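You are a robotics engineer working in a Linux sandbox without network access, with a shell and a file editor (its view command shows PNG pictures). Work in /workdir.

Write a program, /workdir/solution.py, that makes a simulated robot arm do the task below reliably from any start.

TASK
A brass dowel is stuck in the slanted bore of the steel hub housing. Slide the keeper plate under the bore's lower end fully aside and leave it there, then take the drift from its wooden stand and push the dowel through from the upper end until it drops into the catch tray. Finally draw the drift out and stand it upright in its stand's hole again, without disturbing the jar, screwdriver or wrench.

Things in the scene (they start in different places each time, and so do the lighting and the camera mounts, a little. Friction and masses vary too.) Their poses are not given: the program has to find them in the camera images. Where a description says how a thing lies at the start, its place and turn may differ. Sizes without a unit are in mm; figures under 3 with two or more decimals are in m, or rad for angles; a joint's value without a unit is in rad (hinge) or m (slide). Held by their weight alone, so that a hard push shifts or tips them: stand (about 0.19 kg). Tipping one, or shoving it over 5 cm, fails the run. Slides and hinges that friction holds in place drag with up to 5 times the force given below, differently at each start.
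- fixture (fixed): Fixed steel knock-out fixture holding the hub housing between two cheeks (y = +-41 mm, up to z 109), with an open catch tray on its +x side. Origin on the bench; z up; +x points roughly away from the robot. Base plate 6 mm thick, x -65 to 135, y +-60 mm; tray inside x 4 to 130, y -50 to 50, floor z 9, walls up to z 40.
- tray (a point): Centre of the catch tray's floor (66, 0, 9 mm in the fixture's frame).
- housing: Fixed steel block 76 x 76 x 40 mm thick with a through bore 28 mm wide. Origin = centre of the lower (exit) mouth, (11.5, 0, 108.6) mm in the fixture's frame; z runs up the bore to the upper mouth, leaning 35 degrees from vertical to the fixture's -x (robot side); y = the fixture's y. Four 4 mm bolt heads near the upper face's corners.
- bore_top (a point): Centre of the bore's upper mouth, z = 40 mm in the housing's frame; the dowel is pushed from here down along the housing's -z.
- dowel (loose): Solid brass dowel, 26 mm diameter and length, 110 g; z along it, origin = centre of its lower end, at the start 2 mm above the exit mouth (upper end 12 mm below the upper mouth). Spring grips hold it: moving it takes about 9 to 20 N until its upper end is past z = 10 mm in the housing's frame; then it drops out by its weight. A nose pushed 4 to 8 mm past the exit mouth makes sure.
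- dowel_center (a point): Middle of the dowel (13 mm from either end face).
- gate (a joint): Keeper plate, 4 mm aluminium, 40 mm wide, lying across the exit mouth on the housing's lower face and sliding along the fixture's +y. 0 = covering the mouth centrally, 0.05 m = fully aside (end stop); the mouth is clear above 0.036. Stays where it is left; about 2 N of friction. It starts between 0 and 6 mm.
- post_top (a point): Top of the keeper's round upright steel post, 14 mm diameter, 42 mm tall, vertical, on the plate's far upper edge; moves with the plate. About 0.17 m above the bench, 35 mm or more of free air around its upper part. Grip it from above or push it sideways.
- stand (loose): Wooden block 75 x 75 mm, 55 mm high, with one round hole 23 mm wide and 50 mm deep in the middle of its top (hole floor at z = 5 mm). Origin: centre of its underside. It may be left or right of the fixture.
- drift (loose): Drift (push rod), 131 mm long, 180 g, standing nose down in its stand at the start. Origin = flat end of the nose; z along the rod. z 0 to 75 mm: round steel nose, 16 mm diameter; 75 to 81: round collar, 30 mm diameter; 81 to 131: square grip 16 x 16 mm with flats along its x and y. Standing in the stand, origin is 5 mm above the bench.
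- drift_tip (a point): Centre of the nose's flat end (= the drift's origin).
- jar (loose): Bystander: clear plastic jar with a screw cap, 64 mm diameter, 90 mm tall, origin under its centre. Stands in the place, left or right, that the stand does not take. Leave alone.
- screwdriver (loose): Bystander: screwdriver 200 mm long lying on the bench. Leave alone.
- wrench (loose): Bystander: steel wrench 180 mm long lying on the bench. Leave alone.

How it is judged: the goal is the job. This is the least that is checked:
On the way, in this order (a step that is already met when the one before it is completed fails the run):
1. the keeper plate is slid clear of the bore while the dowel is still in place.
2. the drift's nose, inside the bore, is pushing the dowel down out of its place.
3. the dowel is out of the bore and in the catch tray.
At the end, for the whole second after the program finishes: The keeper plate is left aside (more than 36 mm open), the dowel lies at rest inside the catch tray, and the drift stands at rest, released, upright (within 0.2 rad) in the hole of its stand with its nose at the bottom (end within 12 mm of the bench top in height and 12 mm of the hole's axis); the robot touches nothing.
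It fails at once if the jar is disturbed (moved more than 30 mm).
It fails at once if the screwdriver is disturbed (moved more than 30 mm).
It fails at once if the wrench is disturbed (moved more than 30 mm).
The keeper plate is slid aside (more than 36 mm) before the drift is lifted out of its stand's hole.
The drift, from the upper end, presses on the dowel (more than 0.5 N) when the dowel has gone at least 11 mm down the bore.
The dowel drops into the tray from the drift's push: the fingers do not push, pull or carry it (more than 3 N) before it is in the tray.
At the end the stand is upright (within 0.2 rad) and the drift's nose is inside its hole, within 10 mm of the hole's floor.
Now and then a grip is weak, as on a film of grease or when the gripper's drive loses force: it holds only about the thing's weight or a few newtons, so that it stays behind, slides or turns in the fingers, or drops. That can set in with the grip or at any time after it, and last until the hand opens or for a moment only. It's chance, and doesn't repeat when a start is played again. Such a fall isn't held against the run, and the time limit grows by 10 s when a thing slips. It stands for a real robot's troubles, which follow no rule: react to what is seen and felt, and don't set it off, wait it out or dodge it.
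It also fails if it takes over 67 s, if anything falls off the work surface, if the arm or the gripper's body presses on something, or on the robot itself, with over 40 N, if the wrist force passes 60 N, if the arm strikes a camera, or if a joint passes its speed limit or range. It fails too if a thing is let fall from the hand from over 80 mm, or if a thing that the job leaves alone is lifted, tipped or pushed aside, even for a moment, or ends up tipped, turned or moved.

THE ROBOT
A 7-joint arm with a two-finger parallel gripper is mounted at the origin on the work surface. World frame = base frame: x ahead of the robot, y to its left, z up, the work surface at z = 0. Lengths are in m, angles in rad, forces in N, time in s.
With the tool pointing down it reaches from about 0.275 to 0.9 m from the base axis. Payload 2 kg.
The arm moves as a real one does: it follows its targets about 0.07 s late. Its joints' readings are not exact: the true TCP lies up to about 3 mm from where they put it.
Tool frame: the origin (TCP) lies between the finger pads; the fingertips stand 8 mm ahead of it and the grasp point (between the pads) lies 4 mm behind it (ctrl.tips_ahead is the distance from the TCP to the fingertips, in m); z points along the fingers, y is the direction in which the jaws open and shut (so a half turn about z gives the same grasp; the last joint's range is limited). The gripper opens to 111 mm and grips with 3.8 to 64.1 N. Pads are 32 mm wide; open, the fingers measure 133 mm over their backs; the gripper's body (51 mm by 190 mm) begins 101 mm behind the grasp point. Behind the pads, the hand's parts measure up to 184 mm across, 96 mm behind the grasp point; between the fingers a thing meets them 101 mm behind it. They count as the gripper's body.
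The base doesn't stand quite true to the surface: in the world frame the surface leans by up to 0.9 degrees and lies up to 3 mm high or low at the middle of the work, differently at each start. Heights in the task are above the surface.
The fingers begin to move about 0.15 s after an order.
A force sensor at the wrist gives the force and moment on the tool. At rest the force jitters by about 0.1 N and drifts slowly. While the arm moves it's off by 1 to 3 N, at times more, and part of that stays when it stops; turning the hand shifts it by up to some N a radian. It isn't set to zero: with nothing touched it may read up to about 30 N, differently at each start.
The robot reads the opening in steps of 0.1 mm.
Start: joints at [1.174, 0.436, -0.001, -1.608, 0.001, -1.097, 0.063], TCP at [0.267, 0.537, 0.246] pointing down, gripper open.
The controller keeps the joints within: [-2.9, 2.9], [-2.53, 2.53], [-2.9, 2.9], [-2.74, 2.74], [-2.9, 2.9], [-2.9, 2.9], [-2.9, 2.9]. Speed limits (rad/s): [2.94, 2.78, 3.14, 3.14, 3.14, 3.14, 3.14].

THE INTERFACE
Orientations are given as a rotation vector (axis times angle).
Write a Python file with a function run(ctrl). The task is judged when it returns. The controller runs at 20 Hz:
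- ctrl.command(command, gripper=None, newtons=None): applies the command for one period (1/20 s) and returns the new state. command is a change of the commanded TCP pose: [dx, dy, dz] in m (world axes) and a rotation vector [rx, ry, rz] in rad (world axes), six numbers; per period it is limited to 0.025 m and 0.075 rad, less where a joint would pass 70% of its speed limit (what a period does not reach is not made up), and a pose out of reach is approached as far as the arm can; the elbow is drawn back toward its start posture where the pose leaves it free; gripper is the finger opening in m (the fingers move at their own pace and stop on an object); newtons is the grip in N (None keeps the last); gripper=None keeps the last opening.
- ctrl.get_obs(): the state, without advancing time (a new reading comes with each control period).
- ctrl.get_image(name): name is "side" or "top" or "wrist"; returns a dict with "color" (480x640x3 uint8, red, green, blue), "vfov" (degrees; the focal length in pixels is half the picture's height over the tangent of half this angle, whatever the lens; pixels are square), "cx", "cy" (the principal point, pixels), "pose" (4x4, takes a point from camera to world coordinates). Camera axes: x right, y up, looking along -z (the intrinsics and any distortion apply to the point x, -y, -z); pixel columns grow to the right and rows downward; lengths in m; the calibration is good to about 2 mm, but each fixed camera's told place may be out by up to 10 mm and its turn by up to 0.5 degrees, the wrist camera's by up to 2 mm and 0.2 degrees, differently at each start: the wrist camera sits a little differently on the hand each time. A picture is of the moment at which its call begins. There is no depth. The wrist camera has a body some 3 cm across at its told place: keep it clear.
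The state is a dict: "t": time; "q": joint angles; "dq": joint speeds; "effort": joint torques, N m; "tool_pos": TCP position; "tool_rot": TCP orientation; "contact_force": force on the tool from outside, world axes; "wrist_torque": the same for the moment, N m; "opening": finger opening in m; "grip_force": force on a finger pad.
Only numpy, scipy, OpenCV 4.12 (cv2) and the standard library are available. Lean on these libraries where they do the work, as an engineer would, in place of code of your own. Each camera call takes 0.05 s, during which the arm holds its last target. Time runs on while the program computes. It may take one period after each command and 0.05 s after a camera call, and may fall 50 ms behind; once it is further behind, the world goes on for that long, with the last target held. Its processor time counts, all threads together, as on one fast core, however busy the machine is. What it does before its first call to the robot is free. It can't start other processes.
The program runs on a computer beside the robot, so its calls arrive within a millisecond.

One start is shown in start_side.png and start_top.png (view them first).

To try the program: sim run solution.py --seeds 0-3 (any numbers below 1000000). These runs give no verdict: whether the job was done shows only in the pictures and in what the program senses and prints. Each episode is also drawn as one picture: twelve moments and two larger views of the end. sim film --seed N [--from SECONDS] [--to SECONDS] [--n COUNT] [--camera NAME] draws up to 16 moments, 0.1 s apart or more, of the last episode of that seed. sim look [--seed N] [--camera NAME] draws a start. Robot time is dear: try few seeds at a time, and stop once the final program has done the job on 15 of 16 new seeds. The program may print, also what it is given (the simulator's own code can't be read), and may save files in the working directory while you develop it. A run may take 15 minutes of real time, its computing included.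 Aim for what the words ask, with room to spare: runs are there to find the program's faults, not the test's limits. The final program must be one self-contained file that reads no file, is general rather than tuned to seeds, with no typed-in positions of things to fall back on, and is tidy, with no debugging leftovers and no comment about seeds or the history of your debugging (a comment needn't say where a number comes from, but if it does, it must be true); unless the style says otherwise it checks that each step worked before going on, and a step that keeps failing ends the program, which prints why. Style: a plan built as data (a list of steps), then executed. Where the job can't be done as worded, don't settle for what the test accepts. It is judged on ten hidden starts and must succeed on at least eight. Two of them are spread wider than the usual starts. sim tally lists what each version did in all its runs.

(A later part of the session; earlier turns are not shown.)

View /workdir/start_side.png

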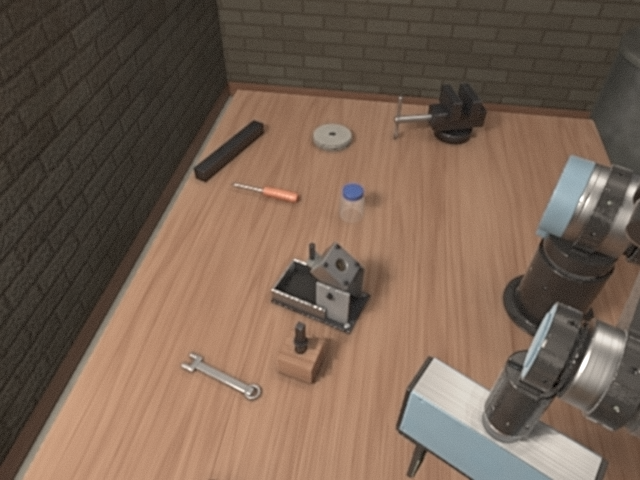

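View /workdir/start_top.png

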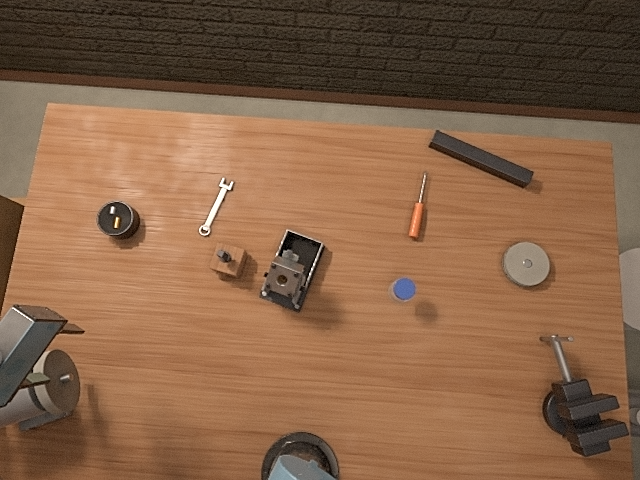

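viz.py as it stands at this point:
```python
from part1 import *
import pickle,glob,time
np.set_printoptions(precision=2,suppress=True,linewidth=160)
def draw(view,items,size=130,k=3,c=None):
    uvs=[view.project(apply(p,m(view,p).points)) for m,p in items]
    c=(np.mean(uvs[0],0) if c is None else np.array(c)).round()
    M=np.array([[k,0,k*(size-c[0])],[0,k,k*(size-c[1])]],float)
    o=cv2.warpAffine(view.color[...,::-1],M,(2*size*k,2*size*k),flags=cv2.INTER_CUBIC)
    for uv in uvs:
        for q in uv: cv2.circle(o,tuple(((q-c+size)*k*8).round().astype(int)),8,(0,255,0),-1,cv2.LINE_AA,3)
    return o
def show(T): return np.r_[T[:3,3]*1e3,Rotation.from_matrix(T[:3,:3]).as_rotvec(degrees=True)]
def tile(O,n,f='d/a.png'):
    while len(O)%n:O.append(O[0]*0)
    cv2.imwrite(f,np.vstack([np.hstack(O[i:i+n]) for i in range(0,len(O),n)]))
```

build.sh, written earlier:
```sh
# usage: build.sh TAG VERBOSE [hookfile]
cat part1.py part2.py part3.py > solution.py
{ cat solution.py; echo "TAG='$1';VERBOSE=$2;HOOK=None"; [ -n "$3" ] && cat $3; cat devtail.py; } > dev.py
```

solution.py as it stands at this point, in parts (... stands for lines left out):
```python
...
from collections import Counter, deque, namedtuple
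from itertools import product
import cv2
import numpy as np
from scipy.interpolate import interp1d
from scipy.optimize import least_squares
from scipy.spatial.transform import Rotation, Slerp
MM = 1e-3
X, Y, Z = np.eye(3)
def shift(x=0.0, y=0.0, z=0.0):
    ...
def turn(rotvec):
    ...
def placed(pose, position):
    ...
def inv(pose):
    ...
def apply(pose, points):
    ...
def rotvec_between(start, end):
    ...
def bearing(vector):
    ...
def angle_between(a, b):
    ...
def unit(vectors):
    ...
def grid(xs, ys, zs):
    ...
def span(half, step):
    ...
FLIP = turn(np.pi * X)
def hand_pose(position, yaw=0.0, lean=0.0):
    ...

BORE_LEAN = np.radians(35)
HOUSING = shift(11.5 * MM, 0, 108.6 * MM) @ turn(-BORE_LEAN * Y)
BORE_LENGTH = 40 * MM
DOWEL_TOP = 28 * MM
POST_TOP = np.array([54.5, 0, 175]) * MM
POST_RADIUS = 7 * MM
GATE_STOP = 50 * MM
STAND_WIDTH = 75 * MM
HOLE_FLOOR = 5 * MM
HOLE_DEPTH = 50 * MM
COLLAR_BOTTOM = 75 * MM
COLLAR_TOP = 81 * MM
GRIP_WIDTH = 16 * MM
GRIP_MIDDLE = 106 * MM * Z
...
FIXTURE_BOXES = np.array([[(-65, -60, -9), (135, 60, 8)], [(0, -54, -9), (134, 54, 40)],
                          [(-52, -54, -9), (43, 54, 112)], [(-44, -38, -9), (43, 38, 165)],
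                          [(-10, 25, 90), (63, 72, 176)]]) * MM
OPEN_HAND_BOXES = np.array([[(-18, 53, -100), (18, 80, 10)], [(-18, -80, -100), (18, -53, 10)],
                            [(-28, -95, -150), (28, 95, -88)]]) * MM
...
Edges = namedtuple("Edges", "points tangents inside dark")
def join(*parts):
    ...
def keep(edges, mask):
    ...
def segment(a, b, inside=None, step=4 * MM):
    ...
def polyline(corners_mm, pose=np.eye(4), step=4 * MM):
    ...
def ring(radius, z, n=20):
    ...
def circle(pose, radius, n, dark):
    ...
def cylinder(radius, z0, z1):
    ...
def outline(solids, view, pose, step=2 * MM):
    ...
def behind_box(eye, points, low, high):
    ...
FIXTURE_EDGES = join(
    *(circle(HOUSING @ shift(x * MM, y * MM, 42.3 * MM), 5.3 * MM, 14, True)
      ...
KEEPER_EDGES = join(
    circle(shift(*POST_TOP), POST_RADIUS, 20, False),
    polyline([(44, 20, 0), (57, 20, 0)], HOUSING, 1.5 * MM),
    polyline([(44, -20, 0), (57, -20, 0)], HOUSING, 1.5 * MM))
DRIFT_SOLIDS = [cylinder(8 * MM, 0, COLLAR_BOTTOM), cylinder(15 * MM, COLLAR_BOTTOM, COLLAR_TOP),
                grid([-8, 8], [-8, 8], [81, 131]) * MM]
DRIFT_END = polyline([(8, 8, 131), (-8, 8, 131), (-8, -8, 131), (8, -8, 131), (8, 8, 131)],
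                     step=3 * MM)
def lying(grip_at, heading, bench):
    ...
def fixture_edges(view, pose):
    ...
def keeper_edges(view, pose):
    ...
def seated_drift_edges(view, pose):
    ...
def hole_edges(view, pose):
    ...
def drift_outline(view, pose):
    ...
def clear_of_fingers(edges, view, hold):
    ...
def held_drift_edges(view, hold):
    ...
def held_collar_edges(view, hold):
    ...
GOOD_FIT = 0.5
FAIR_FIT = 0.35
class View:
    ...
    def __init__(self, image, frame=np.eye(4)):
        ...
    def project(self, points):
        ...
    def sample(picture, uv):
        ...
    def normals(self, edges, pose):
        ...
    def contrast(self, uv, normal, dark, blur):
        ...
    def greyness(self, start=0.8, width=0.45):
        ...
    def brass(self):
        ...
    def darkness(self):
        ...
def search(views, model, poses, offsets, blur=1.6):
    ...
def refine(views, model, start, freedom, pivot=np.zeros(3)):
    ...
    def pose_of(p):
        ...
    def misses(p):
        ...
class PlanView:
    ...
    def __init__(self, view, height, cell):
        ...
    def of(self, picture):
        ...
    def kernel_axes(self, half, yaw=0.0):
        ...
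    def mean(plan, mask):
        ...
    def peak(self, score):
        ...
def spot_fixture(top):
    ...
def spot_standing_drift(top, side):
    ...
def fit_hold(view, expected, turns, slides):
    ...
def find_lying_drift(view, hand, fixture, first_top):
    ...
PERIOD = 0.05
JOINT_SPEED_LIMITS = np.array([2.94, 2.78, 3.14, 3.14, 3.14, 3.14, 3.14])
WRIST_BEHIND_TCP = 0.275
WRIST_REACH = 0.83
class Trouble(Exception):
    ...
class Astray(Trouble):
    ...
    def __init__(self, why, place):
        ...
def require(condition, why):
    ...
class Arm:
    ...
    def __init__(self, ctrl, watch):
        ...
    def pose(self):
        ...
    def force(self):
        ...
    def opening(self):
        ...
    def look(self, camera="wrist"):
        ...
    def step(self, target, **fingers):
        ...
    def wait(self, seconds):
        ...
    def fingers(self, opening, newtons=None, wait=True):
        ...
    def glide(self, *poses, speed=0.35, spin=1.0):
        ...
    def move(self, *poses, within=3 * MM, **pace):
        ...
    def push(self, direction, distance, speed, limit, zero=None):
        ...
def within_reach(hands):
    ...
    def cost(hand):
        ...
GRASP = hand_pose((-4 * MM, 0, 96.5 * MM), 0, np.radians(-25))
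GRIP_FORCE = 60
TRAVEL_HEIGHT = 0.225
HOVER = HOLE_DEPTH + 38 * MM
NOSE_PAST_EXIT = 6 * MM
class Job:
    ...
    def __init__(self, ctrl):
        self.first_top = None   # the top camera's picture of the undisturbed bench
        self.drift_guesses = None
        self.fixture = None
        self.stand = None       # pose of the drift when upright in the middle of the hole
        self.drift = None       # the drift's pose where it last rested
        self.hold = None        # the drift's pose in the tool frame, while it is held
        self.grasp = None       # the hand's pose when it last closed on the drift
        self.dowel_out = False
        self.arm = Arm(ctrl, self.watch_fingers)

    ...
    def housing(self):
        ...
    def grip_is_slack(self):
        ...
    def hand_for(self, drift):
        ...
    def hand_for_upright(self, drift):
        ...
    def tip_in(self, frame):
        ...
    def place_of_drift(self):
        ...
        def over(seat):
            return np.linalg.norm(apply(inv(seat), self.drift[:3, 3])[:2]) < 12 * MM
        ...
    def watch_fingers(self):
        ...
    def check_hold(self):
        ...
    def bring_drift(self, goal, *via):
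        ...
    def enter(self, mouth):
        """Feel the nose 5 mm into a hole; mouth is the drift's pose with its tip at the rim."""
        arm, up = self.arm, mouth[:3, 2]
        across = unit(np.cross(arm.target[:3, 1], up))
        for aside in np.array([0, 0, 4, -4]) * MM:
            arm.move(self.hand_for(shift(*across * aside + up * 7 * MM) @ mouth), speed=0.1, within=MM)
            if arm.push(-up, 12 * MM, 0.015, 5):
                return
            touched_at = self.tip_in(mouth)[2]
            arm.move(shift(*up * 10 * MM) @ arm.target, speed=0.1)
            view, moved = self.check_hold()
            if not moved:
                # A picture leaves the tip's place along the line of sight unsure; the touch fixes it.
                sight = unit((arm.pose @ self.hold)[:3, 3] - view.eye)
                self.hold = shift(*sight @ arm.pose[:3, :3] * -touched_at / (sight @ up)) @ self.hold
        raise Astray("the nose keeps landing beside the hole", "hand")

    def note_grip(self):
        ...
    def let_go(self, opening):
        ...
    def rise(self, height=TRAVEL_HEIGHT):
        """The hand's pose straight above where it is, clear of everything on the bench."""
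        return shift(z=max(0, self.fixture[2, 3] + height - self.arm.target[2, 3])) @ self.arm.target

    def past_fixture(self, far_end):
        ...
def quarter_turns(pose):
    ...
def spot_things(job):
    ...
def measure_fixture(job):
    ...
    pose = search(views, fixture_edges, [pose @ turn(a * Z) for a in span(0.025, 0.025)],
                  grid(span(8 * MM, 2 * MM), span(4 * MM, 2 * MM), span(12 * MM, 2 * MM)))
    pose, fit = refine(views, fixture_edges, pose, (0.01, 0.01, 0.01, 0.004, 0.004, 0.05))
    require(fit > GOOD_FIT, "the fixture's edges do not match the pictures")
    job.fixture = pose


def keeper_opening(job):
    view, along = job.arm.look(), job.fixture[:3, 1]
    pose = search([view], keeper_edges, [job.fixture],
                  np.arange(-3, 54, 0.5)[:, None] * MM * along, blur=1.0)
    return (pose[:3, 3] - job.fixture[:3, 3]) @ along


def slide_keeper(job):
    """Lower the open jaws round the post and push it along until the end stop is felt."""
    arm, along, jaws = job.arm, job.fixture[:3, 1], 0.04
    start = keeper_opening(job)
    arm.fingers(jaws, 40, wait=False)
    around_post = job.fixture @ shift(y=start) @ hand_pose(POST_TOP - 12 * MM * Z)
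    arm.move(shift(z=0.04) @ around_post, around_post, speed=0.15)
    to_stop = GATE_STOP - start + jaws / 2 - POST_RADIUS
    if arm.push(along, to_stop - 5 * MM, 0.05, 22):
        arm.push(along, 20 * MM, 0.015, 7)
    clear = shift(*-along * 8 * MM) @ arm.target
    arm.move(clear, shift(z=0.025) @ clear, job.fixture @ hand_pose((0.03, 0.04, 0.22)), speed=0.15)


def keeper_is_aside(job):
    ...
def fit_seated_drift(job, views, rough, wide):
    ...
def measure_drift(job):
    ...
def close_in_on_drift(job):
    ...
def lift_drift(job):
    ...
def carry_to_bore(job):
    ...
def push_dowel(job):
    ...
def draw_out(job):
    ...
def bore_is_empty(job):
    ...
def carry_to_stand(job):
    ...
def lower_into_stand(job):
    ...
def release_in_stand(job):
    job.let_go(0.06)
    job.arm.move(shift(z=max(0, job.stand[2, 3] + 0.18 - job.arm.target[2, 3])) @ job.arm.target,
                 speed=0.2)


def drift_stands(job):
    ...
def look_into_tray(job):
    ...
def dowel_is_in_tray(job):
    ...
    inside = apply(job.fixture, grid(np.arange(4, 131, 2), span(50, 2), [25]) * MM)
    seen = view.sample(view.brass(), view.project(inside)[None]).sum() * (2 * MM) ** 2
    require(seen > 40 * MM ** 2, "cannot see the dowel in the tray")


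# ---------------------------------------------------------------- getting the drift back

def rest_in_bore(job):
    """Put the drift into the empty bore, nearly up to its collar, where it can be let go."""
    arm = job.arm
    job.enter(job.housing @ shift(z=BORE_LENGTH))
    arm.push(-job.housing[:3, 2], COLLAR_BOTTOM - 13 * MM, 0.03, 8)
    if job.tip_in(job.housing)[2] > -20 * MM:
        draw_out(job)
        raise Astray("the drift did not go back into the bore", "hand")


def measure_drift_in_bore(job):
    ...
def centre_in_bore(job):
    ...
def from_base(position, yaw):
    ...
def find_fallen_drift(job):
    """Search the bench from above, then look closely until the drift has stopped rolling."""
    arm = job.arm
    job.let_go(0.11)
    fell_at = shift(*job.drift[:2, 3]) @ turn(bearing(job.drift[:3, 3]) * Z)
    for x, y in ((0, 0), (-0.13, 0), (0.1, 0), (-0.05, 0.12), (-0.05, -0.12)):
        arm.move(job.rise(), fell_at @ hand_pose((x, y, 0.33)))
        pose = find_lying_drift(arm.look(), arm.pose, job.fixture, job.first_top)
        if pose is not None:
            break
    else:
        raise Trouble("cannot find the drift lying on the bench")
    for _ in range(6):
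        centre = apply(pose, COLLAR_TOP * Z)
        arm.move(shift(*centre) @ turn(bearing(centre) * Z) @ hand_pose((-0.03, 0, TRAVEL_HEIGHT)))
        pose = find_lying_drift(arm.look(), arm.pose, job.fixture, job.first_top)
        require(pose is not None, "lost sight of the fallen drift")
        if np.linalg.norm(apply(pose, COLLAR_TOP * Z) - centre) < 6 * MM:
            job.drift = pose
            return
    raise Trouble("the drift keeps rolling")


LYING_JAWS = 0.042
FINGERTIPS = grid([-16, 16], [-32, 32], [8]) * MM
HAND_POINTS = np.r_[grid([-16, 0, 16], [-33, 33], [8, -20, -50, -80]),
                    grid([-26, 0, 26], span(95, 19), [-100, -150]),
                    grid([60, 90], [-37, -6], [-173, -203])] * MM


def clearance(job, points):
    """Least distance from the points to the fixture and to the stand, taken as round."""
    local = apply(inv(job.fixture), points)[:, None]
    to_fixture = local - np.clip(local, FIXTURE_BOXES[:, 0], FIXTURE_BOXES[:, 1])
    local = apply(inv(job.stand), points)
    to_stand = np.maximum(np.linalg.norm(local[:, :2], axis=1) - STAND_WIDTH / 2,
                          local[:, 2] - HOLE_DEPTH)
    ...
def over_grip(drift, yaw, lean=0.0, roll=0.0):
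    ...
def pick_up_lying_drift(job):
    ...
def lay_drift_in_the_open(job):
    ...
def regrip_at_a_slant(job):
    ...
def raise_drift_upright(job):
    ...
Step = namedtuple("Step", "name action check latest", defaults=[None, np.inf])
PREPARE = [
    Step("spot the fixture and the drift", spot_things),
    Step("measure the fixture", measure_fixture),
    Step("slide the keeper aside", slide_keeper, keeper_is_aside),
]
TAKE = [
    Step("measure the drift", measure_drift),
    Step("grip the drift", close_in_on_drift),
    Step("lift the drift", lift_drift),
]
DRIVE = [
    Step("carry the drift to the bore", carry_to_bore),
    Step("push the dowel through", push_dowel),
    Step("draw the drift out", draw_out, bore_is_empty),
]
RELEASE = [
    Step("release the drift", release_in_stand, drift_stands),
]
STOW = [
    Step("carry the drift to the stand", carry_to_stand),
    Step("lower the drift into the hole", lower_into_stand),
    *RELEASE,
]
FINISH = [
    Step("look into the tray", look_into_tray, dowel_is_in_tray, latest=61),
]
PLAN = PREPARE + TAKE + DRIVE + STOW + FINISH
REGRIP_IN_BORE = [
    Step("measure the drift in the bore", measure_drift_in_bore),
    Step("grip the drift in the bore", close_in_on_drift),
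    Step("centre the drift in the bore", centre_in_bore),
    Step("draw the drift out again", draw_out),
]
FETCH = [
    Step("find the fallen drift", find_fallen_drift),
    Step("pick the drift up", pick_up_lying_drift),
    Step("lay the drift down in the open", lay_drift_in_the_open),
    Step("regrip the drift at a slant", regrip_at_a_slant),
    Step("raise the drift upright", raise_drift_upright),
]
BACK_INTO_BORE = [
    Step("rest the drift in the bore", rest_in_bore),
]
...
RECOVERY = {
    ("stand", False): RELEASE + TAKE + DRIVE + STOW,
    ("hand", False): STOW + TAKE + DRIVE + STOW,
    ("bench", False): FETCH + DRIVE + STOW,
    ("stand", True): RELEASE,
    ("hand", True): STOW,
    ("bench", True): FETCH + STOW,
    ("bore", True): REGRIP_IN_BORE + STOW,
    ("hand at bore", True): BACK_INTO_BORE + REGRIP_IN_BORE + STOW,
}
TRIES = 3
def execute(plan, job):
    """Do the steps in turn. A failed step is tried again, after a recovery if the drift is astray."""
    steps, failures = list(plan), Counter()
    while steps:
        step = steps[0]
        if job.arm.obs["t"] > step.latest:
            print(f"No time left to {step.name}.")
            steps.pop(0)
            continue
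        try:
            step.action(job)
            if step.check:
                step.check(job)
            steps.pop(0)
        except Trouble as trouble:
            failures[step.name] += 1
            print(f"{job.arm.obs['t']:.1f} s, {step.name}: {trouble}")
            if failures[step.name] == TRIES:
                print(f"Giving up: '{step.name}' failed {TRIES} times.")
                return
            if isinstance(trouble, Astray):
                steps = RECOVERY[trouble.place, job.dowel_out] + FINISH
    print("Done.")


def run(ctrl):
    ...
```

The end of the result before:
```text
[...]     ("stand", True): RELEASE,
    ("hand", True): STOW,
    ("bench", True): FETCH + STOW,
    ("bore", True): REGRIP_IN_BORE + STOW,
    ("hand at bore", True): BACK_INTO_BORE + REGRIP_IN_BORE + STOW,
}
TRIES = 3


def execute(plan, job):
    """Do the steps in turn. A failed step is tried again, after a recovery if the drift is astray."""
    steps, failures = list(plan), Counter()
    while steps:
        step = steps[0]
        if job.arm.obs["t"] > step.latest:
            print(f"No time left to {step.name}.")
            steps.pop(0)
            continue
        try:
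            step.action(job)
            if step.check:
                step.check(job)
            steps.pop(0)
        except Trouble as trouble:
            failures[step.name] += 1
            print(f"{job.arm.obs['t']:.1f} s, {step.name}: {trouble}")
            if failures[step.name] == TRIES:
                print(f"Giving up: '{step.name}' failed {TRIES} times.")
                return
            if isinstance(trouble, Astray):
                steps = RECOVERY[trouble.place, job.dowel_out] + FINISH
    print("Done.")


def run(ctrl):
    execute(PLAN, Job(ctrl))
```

```bash
cd /workdir; python3 - <<'E'
t=open('part3.py').read()
def rep(a,b):
    global t
    assert a in t,a
    t=t.replace(a,b)
rep('''def keeper_opening(job):
    view, along = job.arm.look(), job.fixture[:3, 1]
    pose = search([view], keeper_edges, [job.fixture],
                  np.arange(-3, 54, 0.5)[:, None] * MM * along, blur=1.0)
''','''def keeper_opening(job):
    view, along = job.arm.look(), job.fixture[:3, 1]
    most = GATE_STOP if job.keeper_pushed else GATE_START_MAX
    openings = np.arange(-3 * MM, most + 4 * MM, 0.5 * MM)
    pose = search([view], keeper_edges, [job.fixture], openings[:, None] * along, blur=1.0)
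''')
rep("    to_stop = GATE_STOP","    job.keeper_pushed = True\n    to_stop = GATE_STOP")
rep("        self.dowel_out = False\n        self.arm","        self.keeper_pushed = False\n        self.dowel_out = False\n        self.arm")
rep("apply(inv(seat), self.drift[:3, 3])[:2]","apply(inv(seat) @ self.drift, 0.05 * Z)[:2]")
rep("    job.let_go(0.11)\n","    job.let_go(LYING_JAWS)\n    arm.glide(job.rise())\n    arm.fingers(0.11, wait=False)\n")
rep("arm.move(job.rise(), fell_at @","arm.move(fell_at @")
rep("LYING_JAWS = 0.042\nFINGERTIPS = grid([-16, 16], [-32, 32], [8]) * MM\nHAND_POINTS = np.r_[grid([-16, 0, 16], [-33, 33], [8, -20, -50, -80]),\n                    grid([-26, 0, 26], span(95, 19), [-100, -150]),\n                    grid([60, 90], [-37, -6], [-173, -203])] * MM\n\n\n","")
rep("def rest_in_bore(job):","""# The opening for a drift on the bench, and points on the fingers, body and camera at that opening.
LYING_JAWS = 0.042
FINGERTIPS = grid([-16, 16], [-32, 32], [8]) * MM
HAND_POINTS = np.r_[grid([-16, 0, 16], [-33, 33], [8, -20, -50, -80]),
                    grid([-26, 0, 26], span(95, 19), [-100, -150]),
                    grid([60, 90], [-37, -6], [-173, -203])] * MM


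def rest_in_bore(job):""")
rep("            arm.move(self.hand_for(shift(*across * aside + up * 7 * MM) @ mouth), speed=0.1, within=MM)","            above = shift(*across * aside + up * 7 * MM) @ mouth\n            arm.move(self.hand_for(above), speed=0.1, within=MM)")
rep('''# A picture leaves the tip's place along the line of sight unsure; the touch fixes it.''',"# The touch tells what no picture can: how far along the line of sight the tip is.")
rep("                self.hold = shift(*sight @ arm.pose[:3, :3] * -touched_at / (sight @ up)) @ self.hold","                error = sight * touched_at / (sight @ up)\n                self.hold = shift(*-error @ arm.pose[:3, :3]) @ self.hold")
rep('''        """The hand's pose straight above where it is, clear of everything on the bench."""
        return shift(z=max(0, self.fixture[2, 3] + height - self.arm.target[2, 3])) @ self.arm.target''','''        """The hand's pose straight above where it is, at least this high over the bench."""
        hand = self.arm.target
        return shift(z=max(0, self.fixture[2, 3] + height - hand[2, 3])) @ hand''')
rep('''    job.arm.move(shift(z=max(0, job.stand[2, 3] + 0.18 - job.arm.target[2, 3])) @ job.arm.target,
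                 speed=0.2)''',"    job.arm.move(job.rise(0.185), speed=0.2)")
rep('"""Do the steps in turn. A failed step is tried again, after a recovery if the drift is astray."""','"""Do the steps in turn. Try a failed step again, or replan if the drift is astray."""')
open('part3.py','w').write(t)
s=open('part1.py').read().replace("GATE_STOP = 50 * MM\n","GATE_START_MAX = 6 * MM\nGATE_STOP = 50 * MM\n");open('part1.py','w').write(s)
E
sh build.sh f 0; awk 'length>100{print FILENAME": "FNR}' solution.py; sim run solution.py --seeds 1000-1007
```

```text
seed 1000: ran (37.93 s, 1.33 s of it while the program computed)
  peaks (forces smoothed over 0.04 s; joint_speed as a share of its limit): {'wrist_N': 18.33, 'joint_speed': 0.47}
  printed:
    Done.
seed 1001: ran (37.03 s, 1.18 s of it while the program computed)
  peaks (forces smoothed over 0.04 s; joint_speed as a share of its limit): {'wrist_N': 10.34, 'joint_speed': 0.42}
  printed:
    Done.
seed 1002: ran (36.45 s, 1.25 s of it while the program computed)
  peaks (forces smoothed over 0.04 s; joint_speed as a share of its limit): {'wrist_N': 11.28, 'joint_speed': 0.44}
  printed:
    Done.
seed 1003: ran (35.03 s, 1.62 s of it while the program computed)
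  peaks (forces smoothed over 0.04 s; joint_speed as a share of its limit): {'wrist_N': 17.76, 'joint_speed': 0.4}
  printed:
    Done.
seed 1004: ran (45.76 s, 1.31 s of it while the program computed)
  peaks (forces smoothed over 0.04 s; joint_speed as a share of its limit): {'wrist_N': 13.5, 'joint_speed': 0.41}
  printed:
    24.6 s, draw the drift out: the grip gave way during the push
    Done.
seed 1005: ran (34.95 s, 1.0 s of it while the program computed)
  peaks (forces smoothed over 0.04 s; joint_speed as a share of its limit): {'wrist_N': 11.74, 'joint_speed': 0.51}
  printed:
    Done.
seed 1006: ran (36.53 s, 1.12 s of it while the program computed)
  peaks (forces smoothed over 0.04 s; joint_speed as a share of its limit): {'wrist_N': 16.96, 'joint_speed': 0.41}
  printed:
    Done.
seed 1007: ran (46.22 s, 1.37 s of it while the program computed)
  peaks (forces smoothed over 0.04 s; joint_speed as a share of its limit): {'wrist_N': 12.55, 'joint_speed': 0.46}
  printed:
    16.8 s, lift the drift: the drift slid out of the fingers
    Done.
seed 1000 drawn, picture: /workdir/pics/film_42_1000.png
seed 1001 drawn, picture: /workdir/pics/film_42_1001.png
seed 1002 drawn, picture: /workdir/pics/film_42_1002.png
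seed 1003 drawn, picture: /workdir/pics/film_42_1003.png
seed 1004 drawn, picture: /workdir/pics/film_42_1004.png
seed 1005 drawn, picture: /workdir/pics/film_42_1005.png
seed 1006 drawn, picture: /workdir/pics/film_42_1006.png
seed 1007 drawn, picture: /workdir/pics/film_42_1007.png
8 run
```

```bash
cd /workdir; sim run solution.py --seeds 1008-1015 | grep -v drawn; python3 - <<'E'
import cv2,glob,numpy as np
for n,r in (('a',range(1000,1008)),('b',range(1008,1016))):
    O=[]
    for s in r:
        i=cv2.imread(sorted(glob.glob(f'pics/film_*_{s}.png'))[-1])[675:];o=np.hstack([i[60:400,170:480],cv2.resize(i[150:320,720:1050],None,fx=2,fy=2,interpolation=cv2.INTER_CUBIC)]);cv2.putText(o,str(s),(5,25),0,.8,(0,255,255),2);O.append(o)
    cv2.imwrite(f'd/{n}.png',np.vstack([np.hstack(O[i:i+2]) for i in range(0,8,2)]))
E
```

View /workdir/d/a.png

View /workdir/d/b.png

```text
seed 1008: ran (35.71 s, 1.11 s of it while the program computed)
  peaks (forces smoothed over 0.04 s; joint_speed as a share of its limit): {'wrist_N': 13.12, 'joint_speed': 0.41}
  printed:
    Done.
seed 1009: ran (35.45 s, 1.15 s of it while the program computed)
  peaks (forces smoothed over 0.04 s; joint_speed as a share of its limit): {'wrist_N': 15.96, 'joint_speed': 0.49}
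  printed:
    Done.
seed 1010: ran (36.45 s, 1.1 s of it while the program computed)
  peaks (forces smoothed over 0.04 s; joint_speed as a share of its limit): {'wrist_N': 15.84, 'joint_speed': 0.42}
  printed:
    Done.
seed 1011: ran (38.06 s, 1.16 s of it while the program computed)
  peaks (forces smoothed over 0.04 s; joint_speed as a share of its limit): {'wrist_N': 11.7, 'joint_speed': 0.47}
  printed:
    35.4 s, look into the tray: cannot see the dowel in the tray
    36.1 s, look into the tray: cannot see the dowel in the tray
    36.7 s, look into the tray: cannot see the dowel in the tray
    Giving up: 'look into the tray' failed 3 times.
seed 1012: ran (37.0 s, 0.95 s of it while the program computed)
  peaks (forces smoothed over 0.04 s; joint_speed as a share of its limit): {'wrist_N': 18.44, 'joint_speed': 0.44}
  printed:
    Done.
seed 1013: ran (35.71 s, 1.26 s of it while the program computed)
  peaks (forces smoothed over 0.04 s; joint_speed as a share of its limit): {'wrist_N': 13.8, 'joint_speed': 0.43}
  printed:
    Done.
seed 1014: ran (33.98 s, 1.18 s of it while the program computed)
  peaks (forces smoothed over 0.04 s; joint_speed as a share of its limit): {'wrist_N': 15.99, 'joint_speed': 0.43}
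  printed:
    Done.
seed 1015: ran (35.68 s, 1.28 s of it while the program computed)
  peaks (forces smoothed over 0.04 s; joint_speed as a share of its limit): {'wrist_N': 8.38, 'joint_speed': 0.49}
  printed:
    33.0 s, look into the tray: cannot see the dowel in the tray
    33.7 s, look into the tray: cannot see the dowel in the tray
    34.3 s, look into the tray: cannot see the dowel in the tray
    Giving up: 'look into the tray' failed 3 times.
8 run
```

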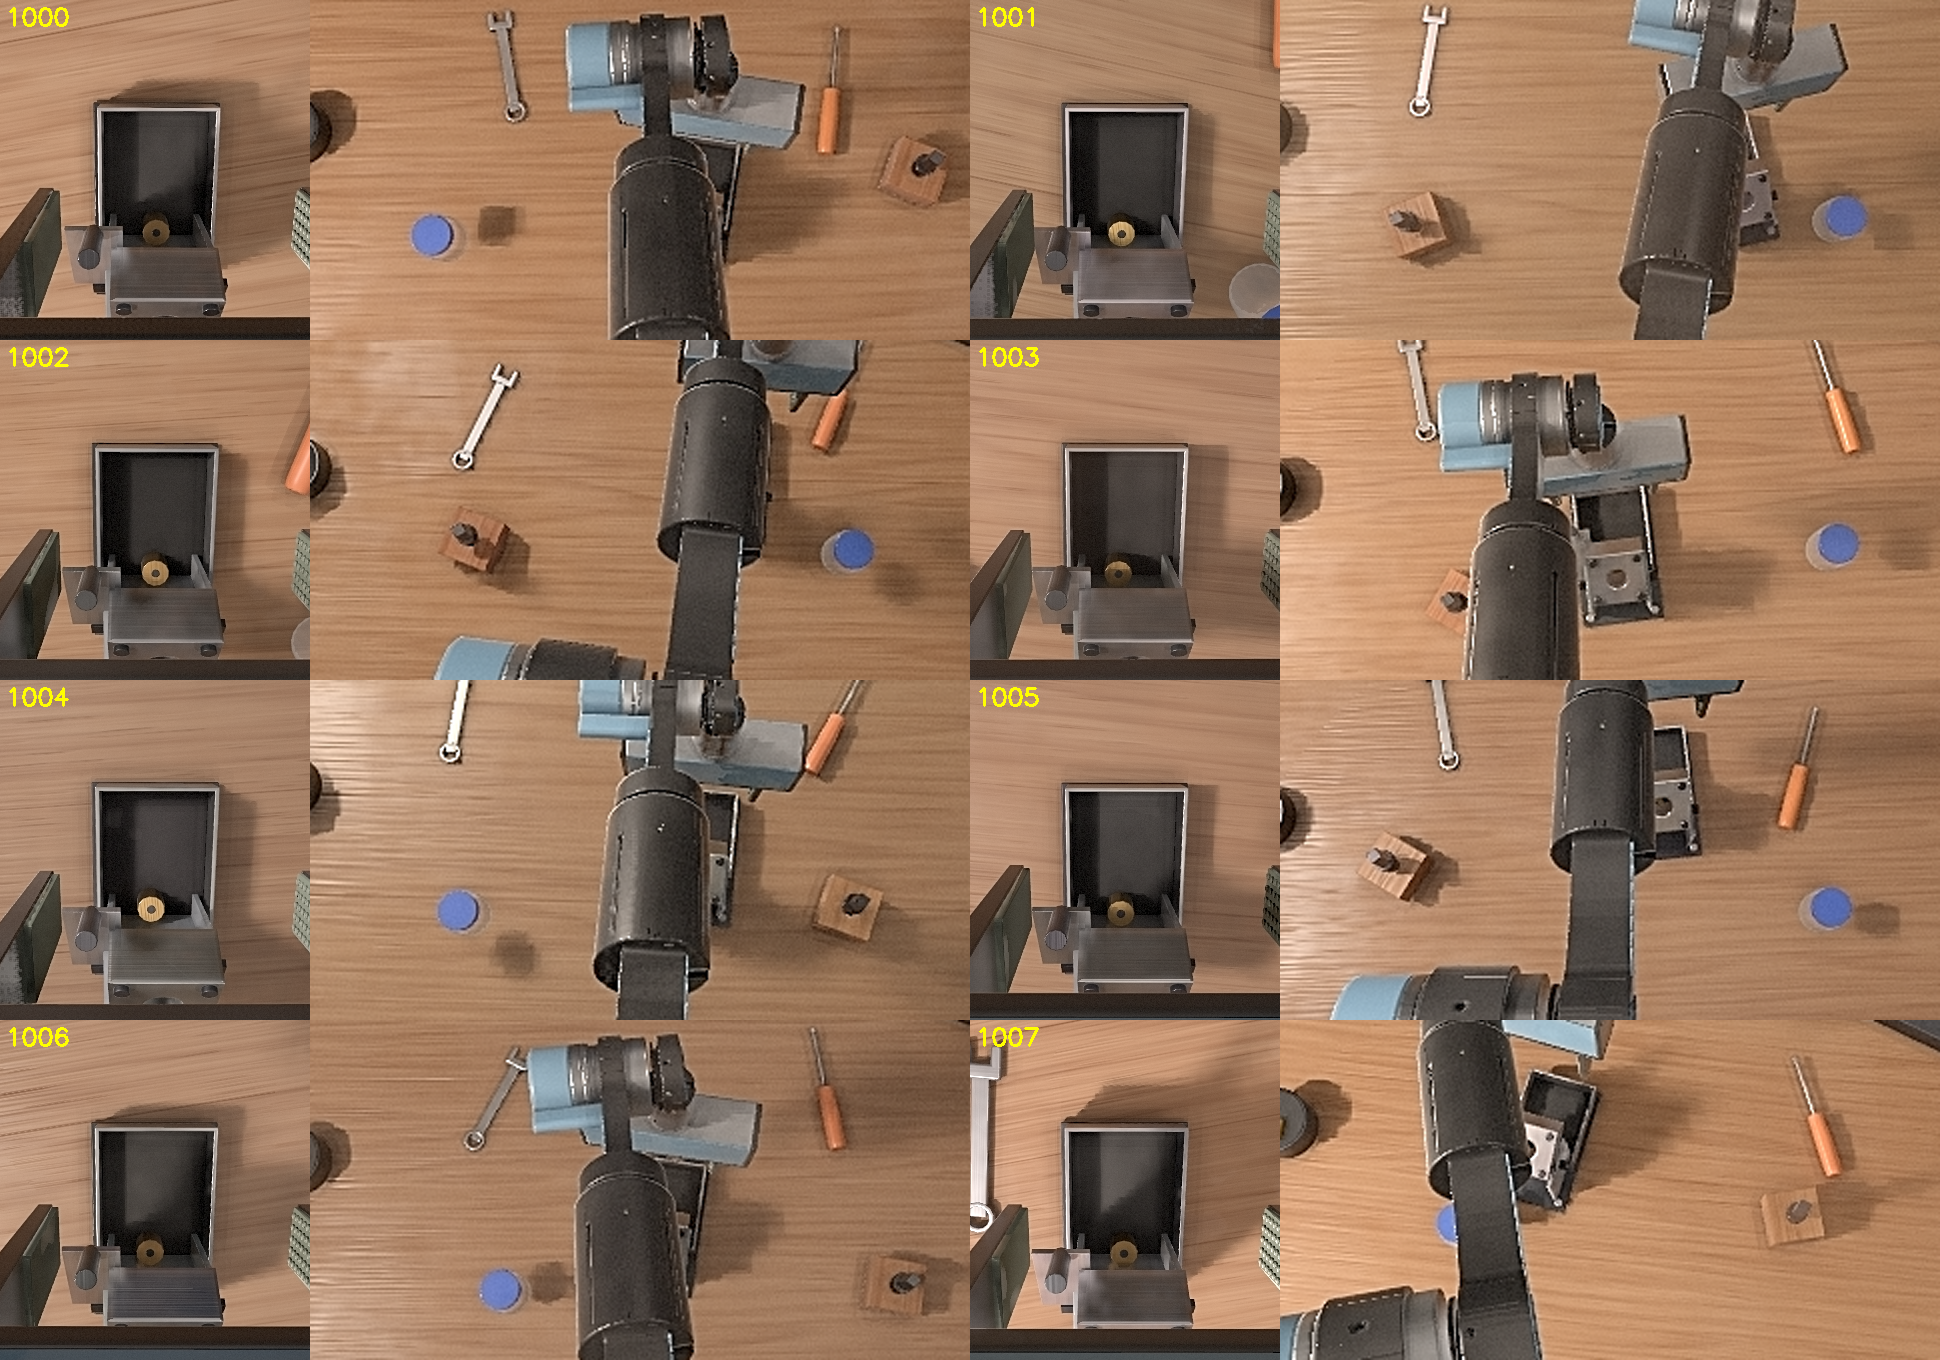

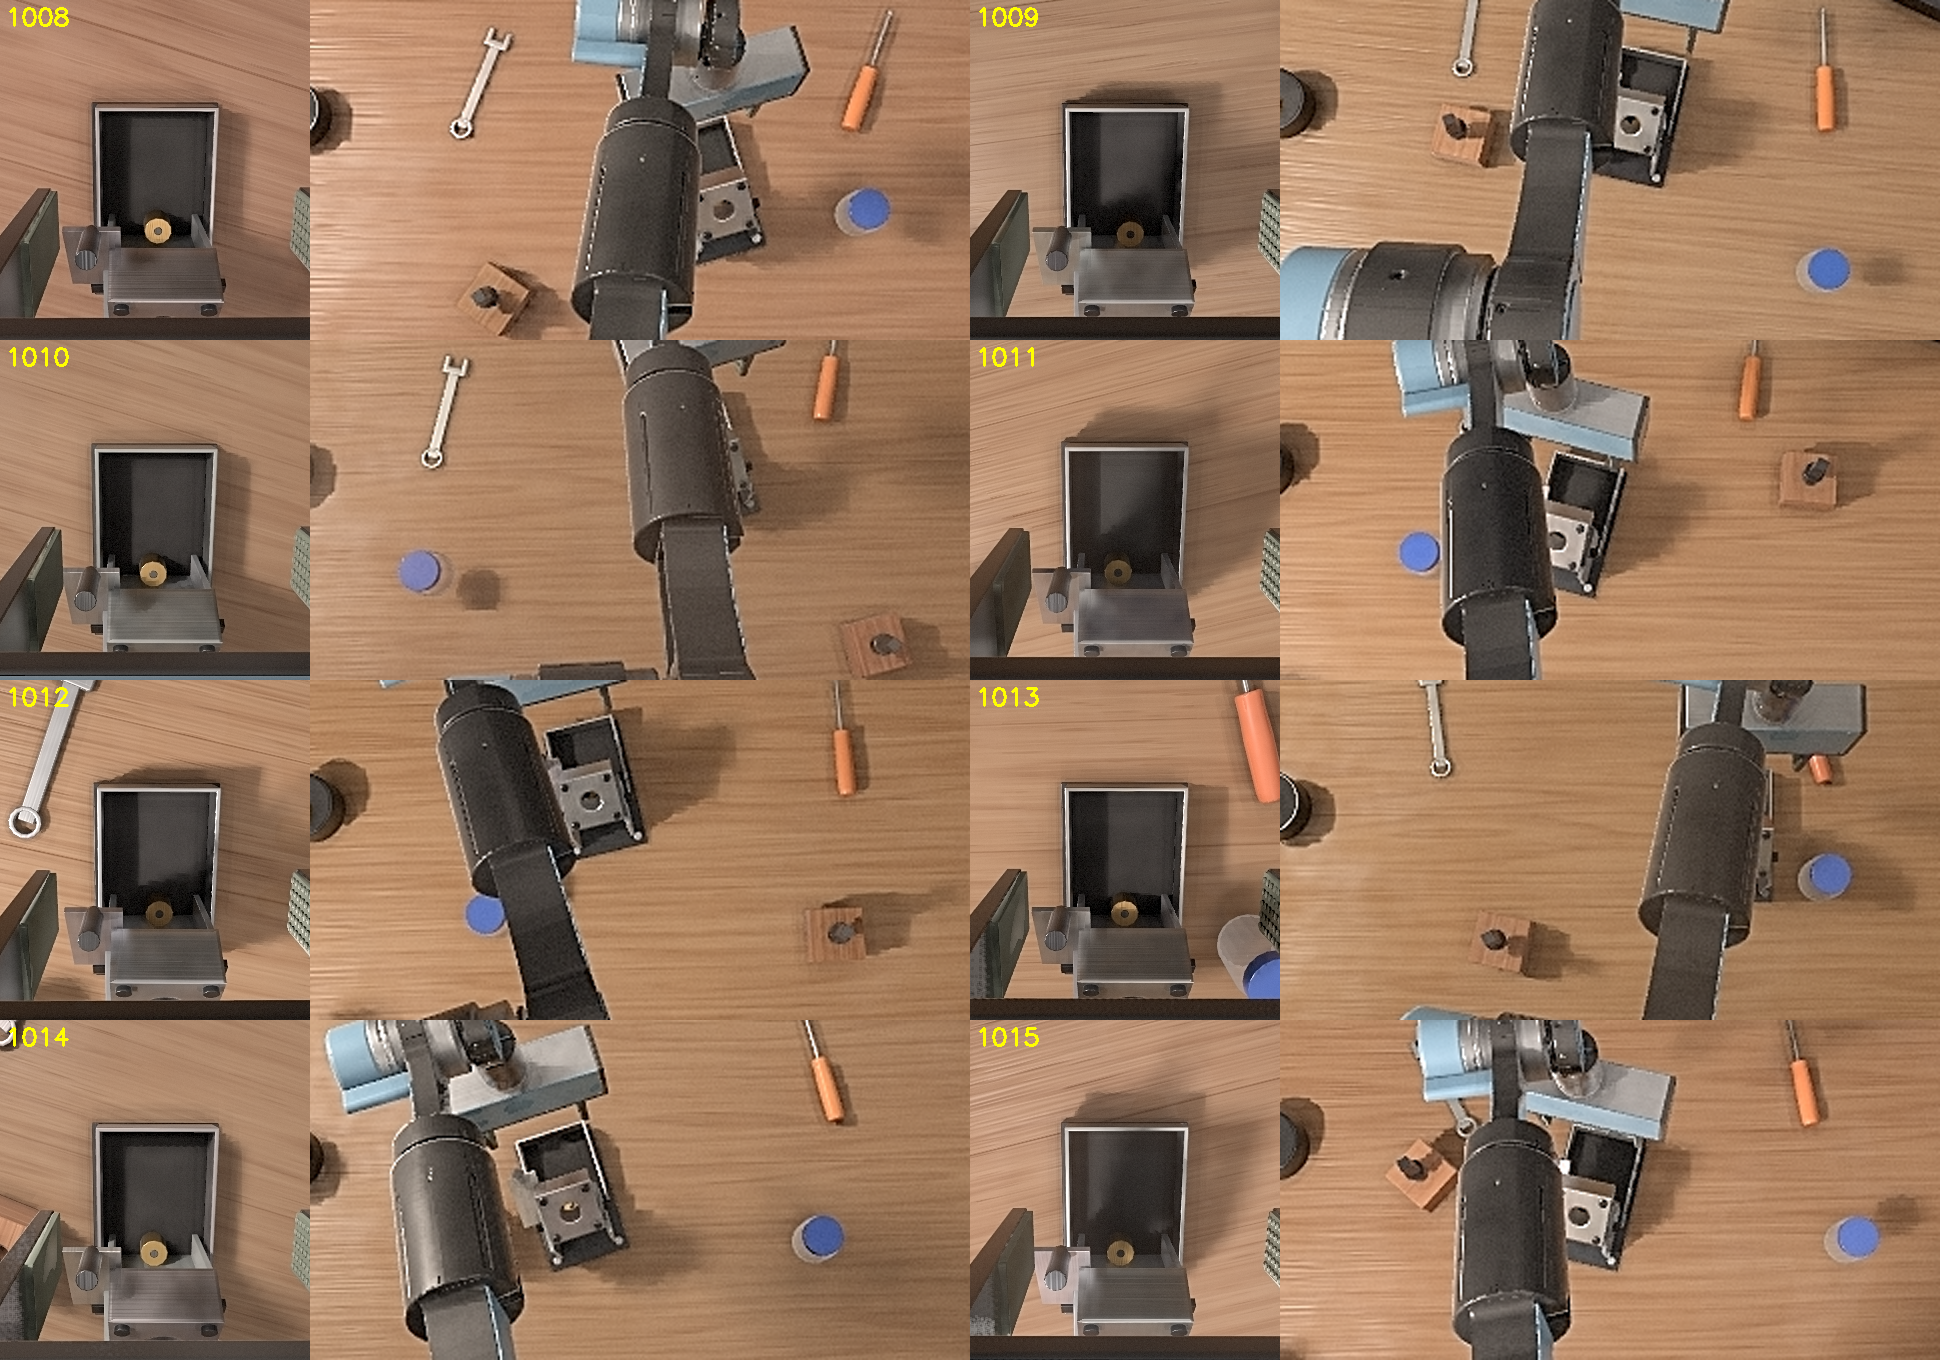

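```bash
cd /workdir; cat > t11.py <<'E'
from viz import *
import solution as S
def br(c,a,b,k):
    r,g,bl=cv2.split(cv2.GaussianBlur(c.astype(np.float32),(0,0),1));return np.float32((g-bl>a*g+b)&(g-bl>k*(r-g)))
P=[(.3,4,1),(.22,3,1),(.18,3,1),(.15,3,1)]
for s in range(1000,1016):
    i=cv2.imread(sorted(glob.glob(f'pics/film_*_{s}.png'))[-1])[675:,:,::-1][165:320,268:385]
    print(s,[(int(br(i,*p)[105:].sum()),int(br(i,*p)[:95].sum())) for p in P])
seen=set()
for f in sorted(glob.glob('d/[a-e]_*.pkl')):
    D=pickle.load(open(f,'rb'));F=D['marks'][-1][1];H=F@HOUSING;out=[]
    face=np.concatenate([ring(r*MM,DOWEL_TOP) for r in (5,7,9,11)])
    for m in ('carry the drift to the bore','draw the drift out'):
        I=[im for im in D['ims'] if im['mark']==m]
        if I:v=S.View(I[0] if m[0]=='c' else I[-1]);out.append([round(float(v.sample(br(v.color,*p),v.project(apply(H,face))[None]).mean()),2) for p in P])
    print(f,out)
E
python3 t11.py
```

```text
1000 [(226, 0), (610, 0), (656, 0), (672, 0)]
1001 [(275, 0), (746, 0), (800, 0), (823, 0)]
1002 [(274, 0), (754, 0), (798, 0), (826, 0)]
1003 [(170, 0), (599, 0), (642, 0), (654, 0)]
1004 [(81, 0), (674, 0), (745, 0), (804, 0)]
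1005 [(235, 0), (693, 0), (742, 0), (772, 0)]
1006 [(251, 0), (621, 0), (648, 0), (656, 0)]
1007 [(266, 0), (626, 0), (675, 0), (682, 0)]
1008 [(271, 0), (776, 0), (815, 0), (831, 0)]
1009 [(173, 0), (458, 0), (476, 0), (478, 0)]
1010 [(287, 0), (746, 0), (813, 0), (881, 0)]
1011 [(12, 0), (498, 0), (616, 0), (673, 0)]
1012 [(235, 0), (595, 0), (640, 0), (662, 0)]
1013 [(192, 0), (634, 0), (660, 0), (663, 0)]
1014 [(275, 0), (700, 0), (784, 0), (841, 0)]
1015 [(0, 0), (546, 0), (654, 0), (690, 0)]
d/a_335539.pkl [[0.26, 0.29, 0.29, 0.29], [0.02, 0.12, 0.15, 0.16]]
d/a_343438.pkl [[0.61, 0.84, 0.84, 0.84], [0.05, 0.13, 0.13, 0.15]]
d/a_351530.pkl [[0.68, 0.9, 0.92, 0.92], [0.03, 0.14, 0.19, 0.2]]
d/a_371964.pkl [[0.0, 0.14, 0.32, 0.38], [0.0, 0.07, 0.12, 0.16]]
d/b_371964.pkl []
d/c_335539.pkl [[0.33, 0.34, 0.34, 0.34], [0.02, 0.11, 0.15, 0.15]]
d/c_361643.pkl [[0.0, 0.12, 0.14, 0.14], [0.0, 0.0, 0.0, 0.0]]
d/c_370228.pkl [[0.0, 0.2, 0.21, 0.21], [0.0, 0.18, 0.22, 0.23]]
d/c_371964.pkl [[0.0, 0.42, 0.55, 0.56], [0.0, 0.0, 0.0, 0.0]]
d/c_377091.pkl [[0.17, 0.72, 0.75, 0.75], [0.0, 0.0, 0.0, 0.0]]
d/e_328647.pkl [[0.0, 0.68, 0.88, 0.91]]
d/e_329437.pkl [[0.0, 0.08, 0.08, 0.08], [0.0, 0.0, 0.0, 0.0]]
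d/e_339483.pkl [[0.54, 0.8, 0.82, 0.82]]
d/e_354522.pkl [[0.38, 0.77, 0.78, 0.8], [0.0, 0.0, 0.0, 0.0]]
d/e_357861.pkl [[0.57, 0.65, 0.65, 0.65], [0.0, 0.0, 0.0, 0.0]]
```

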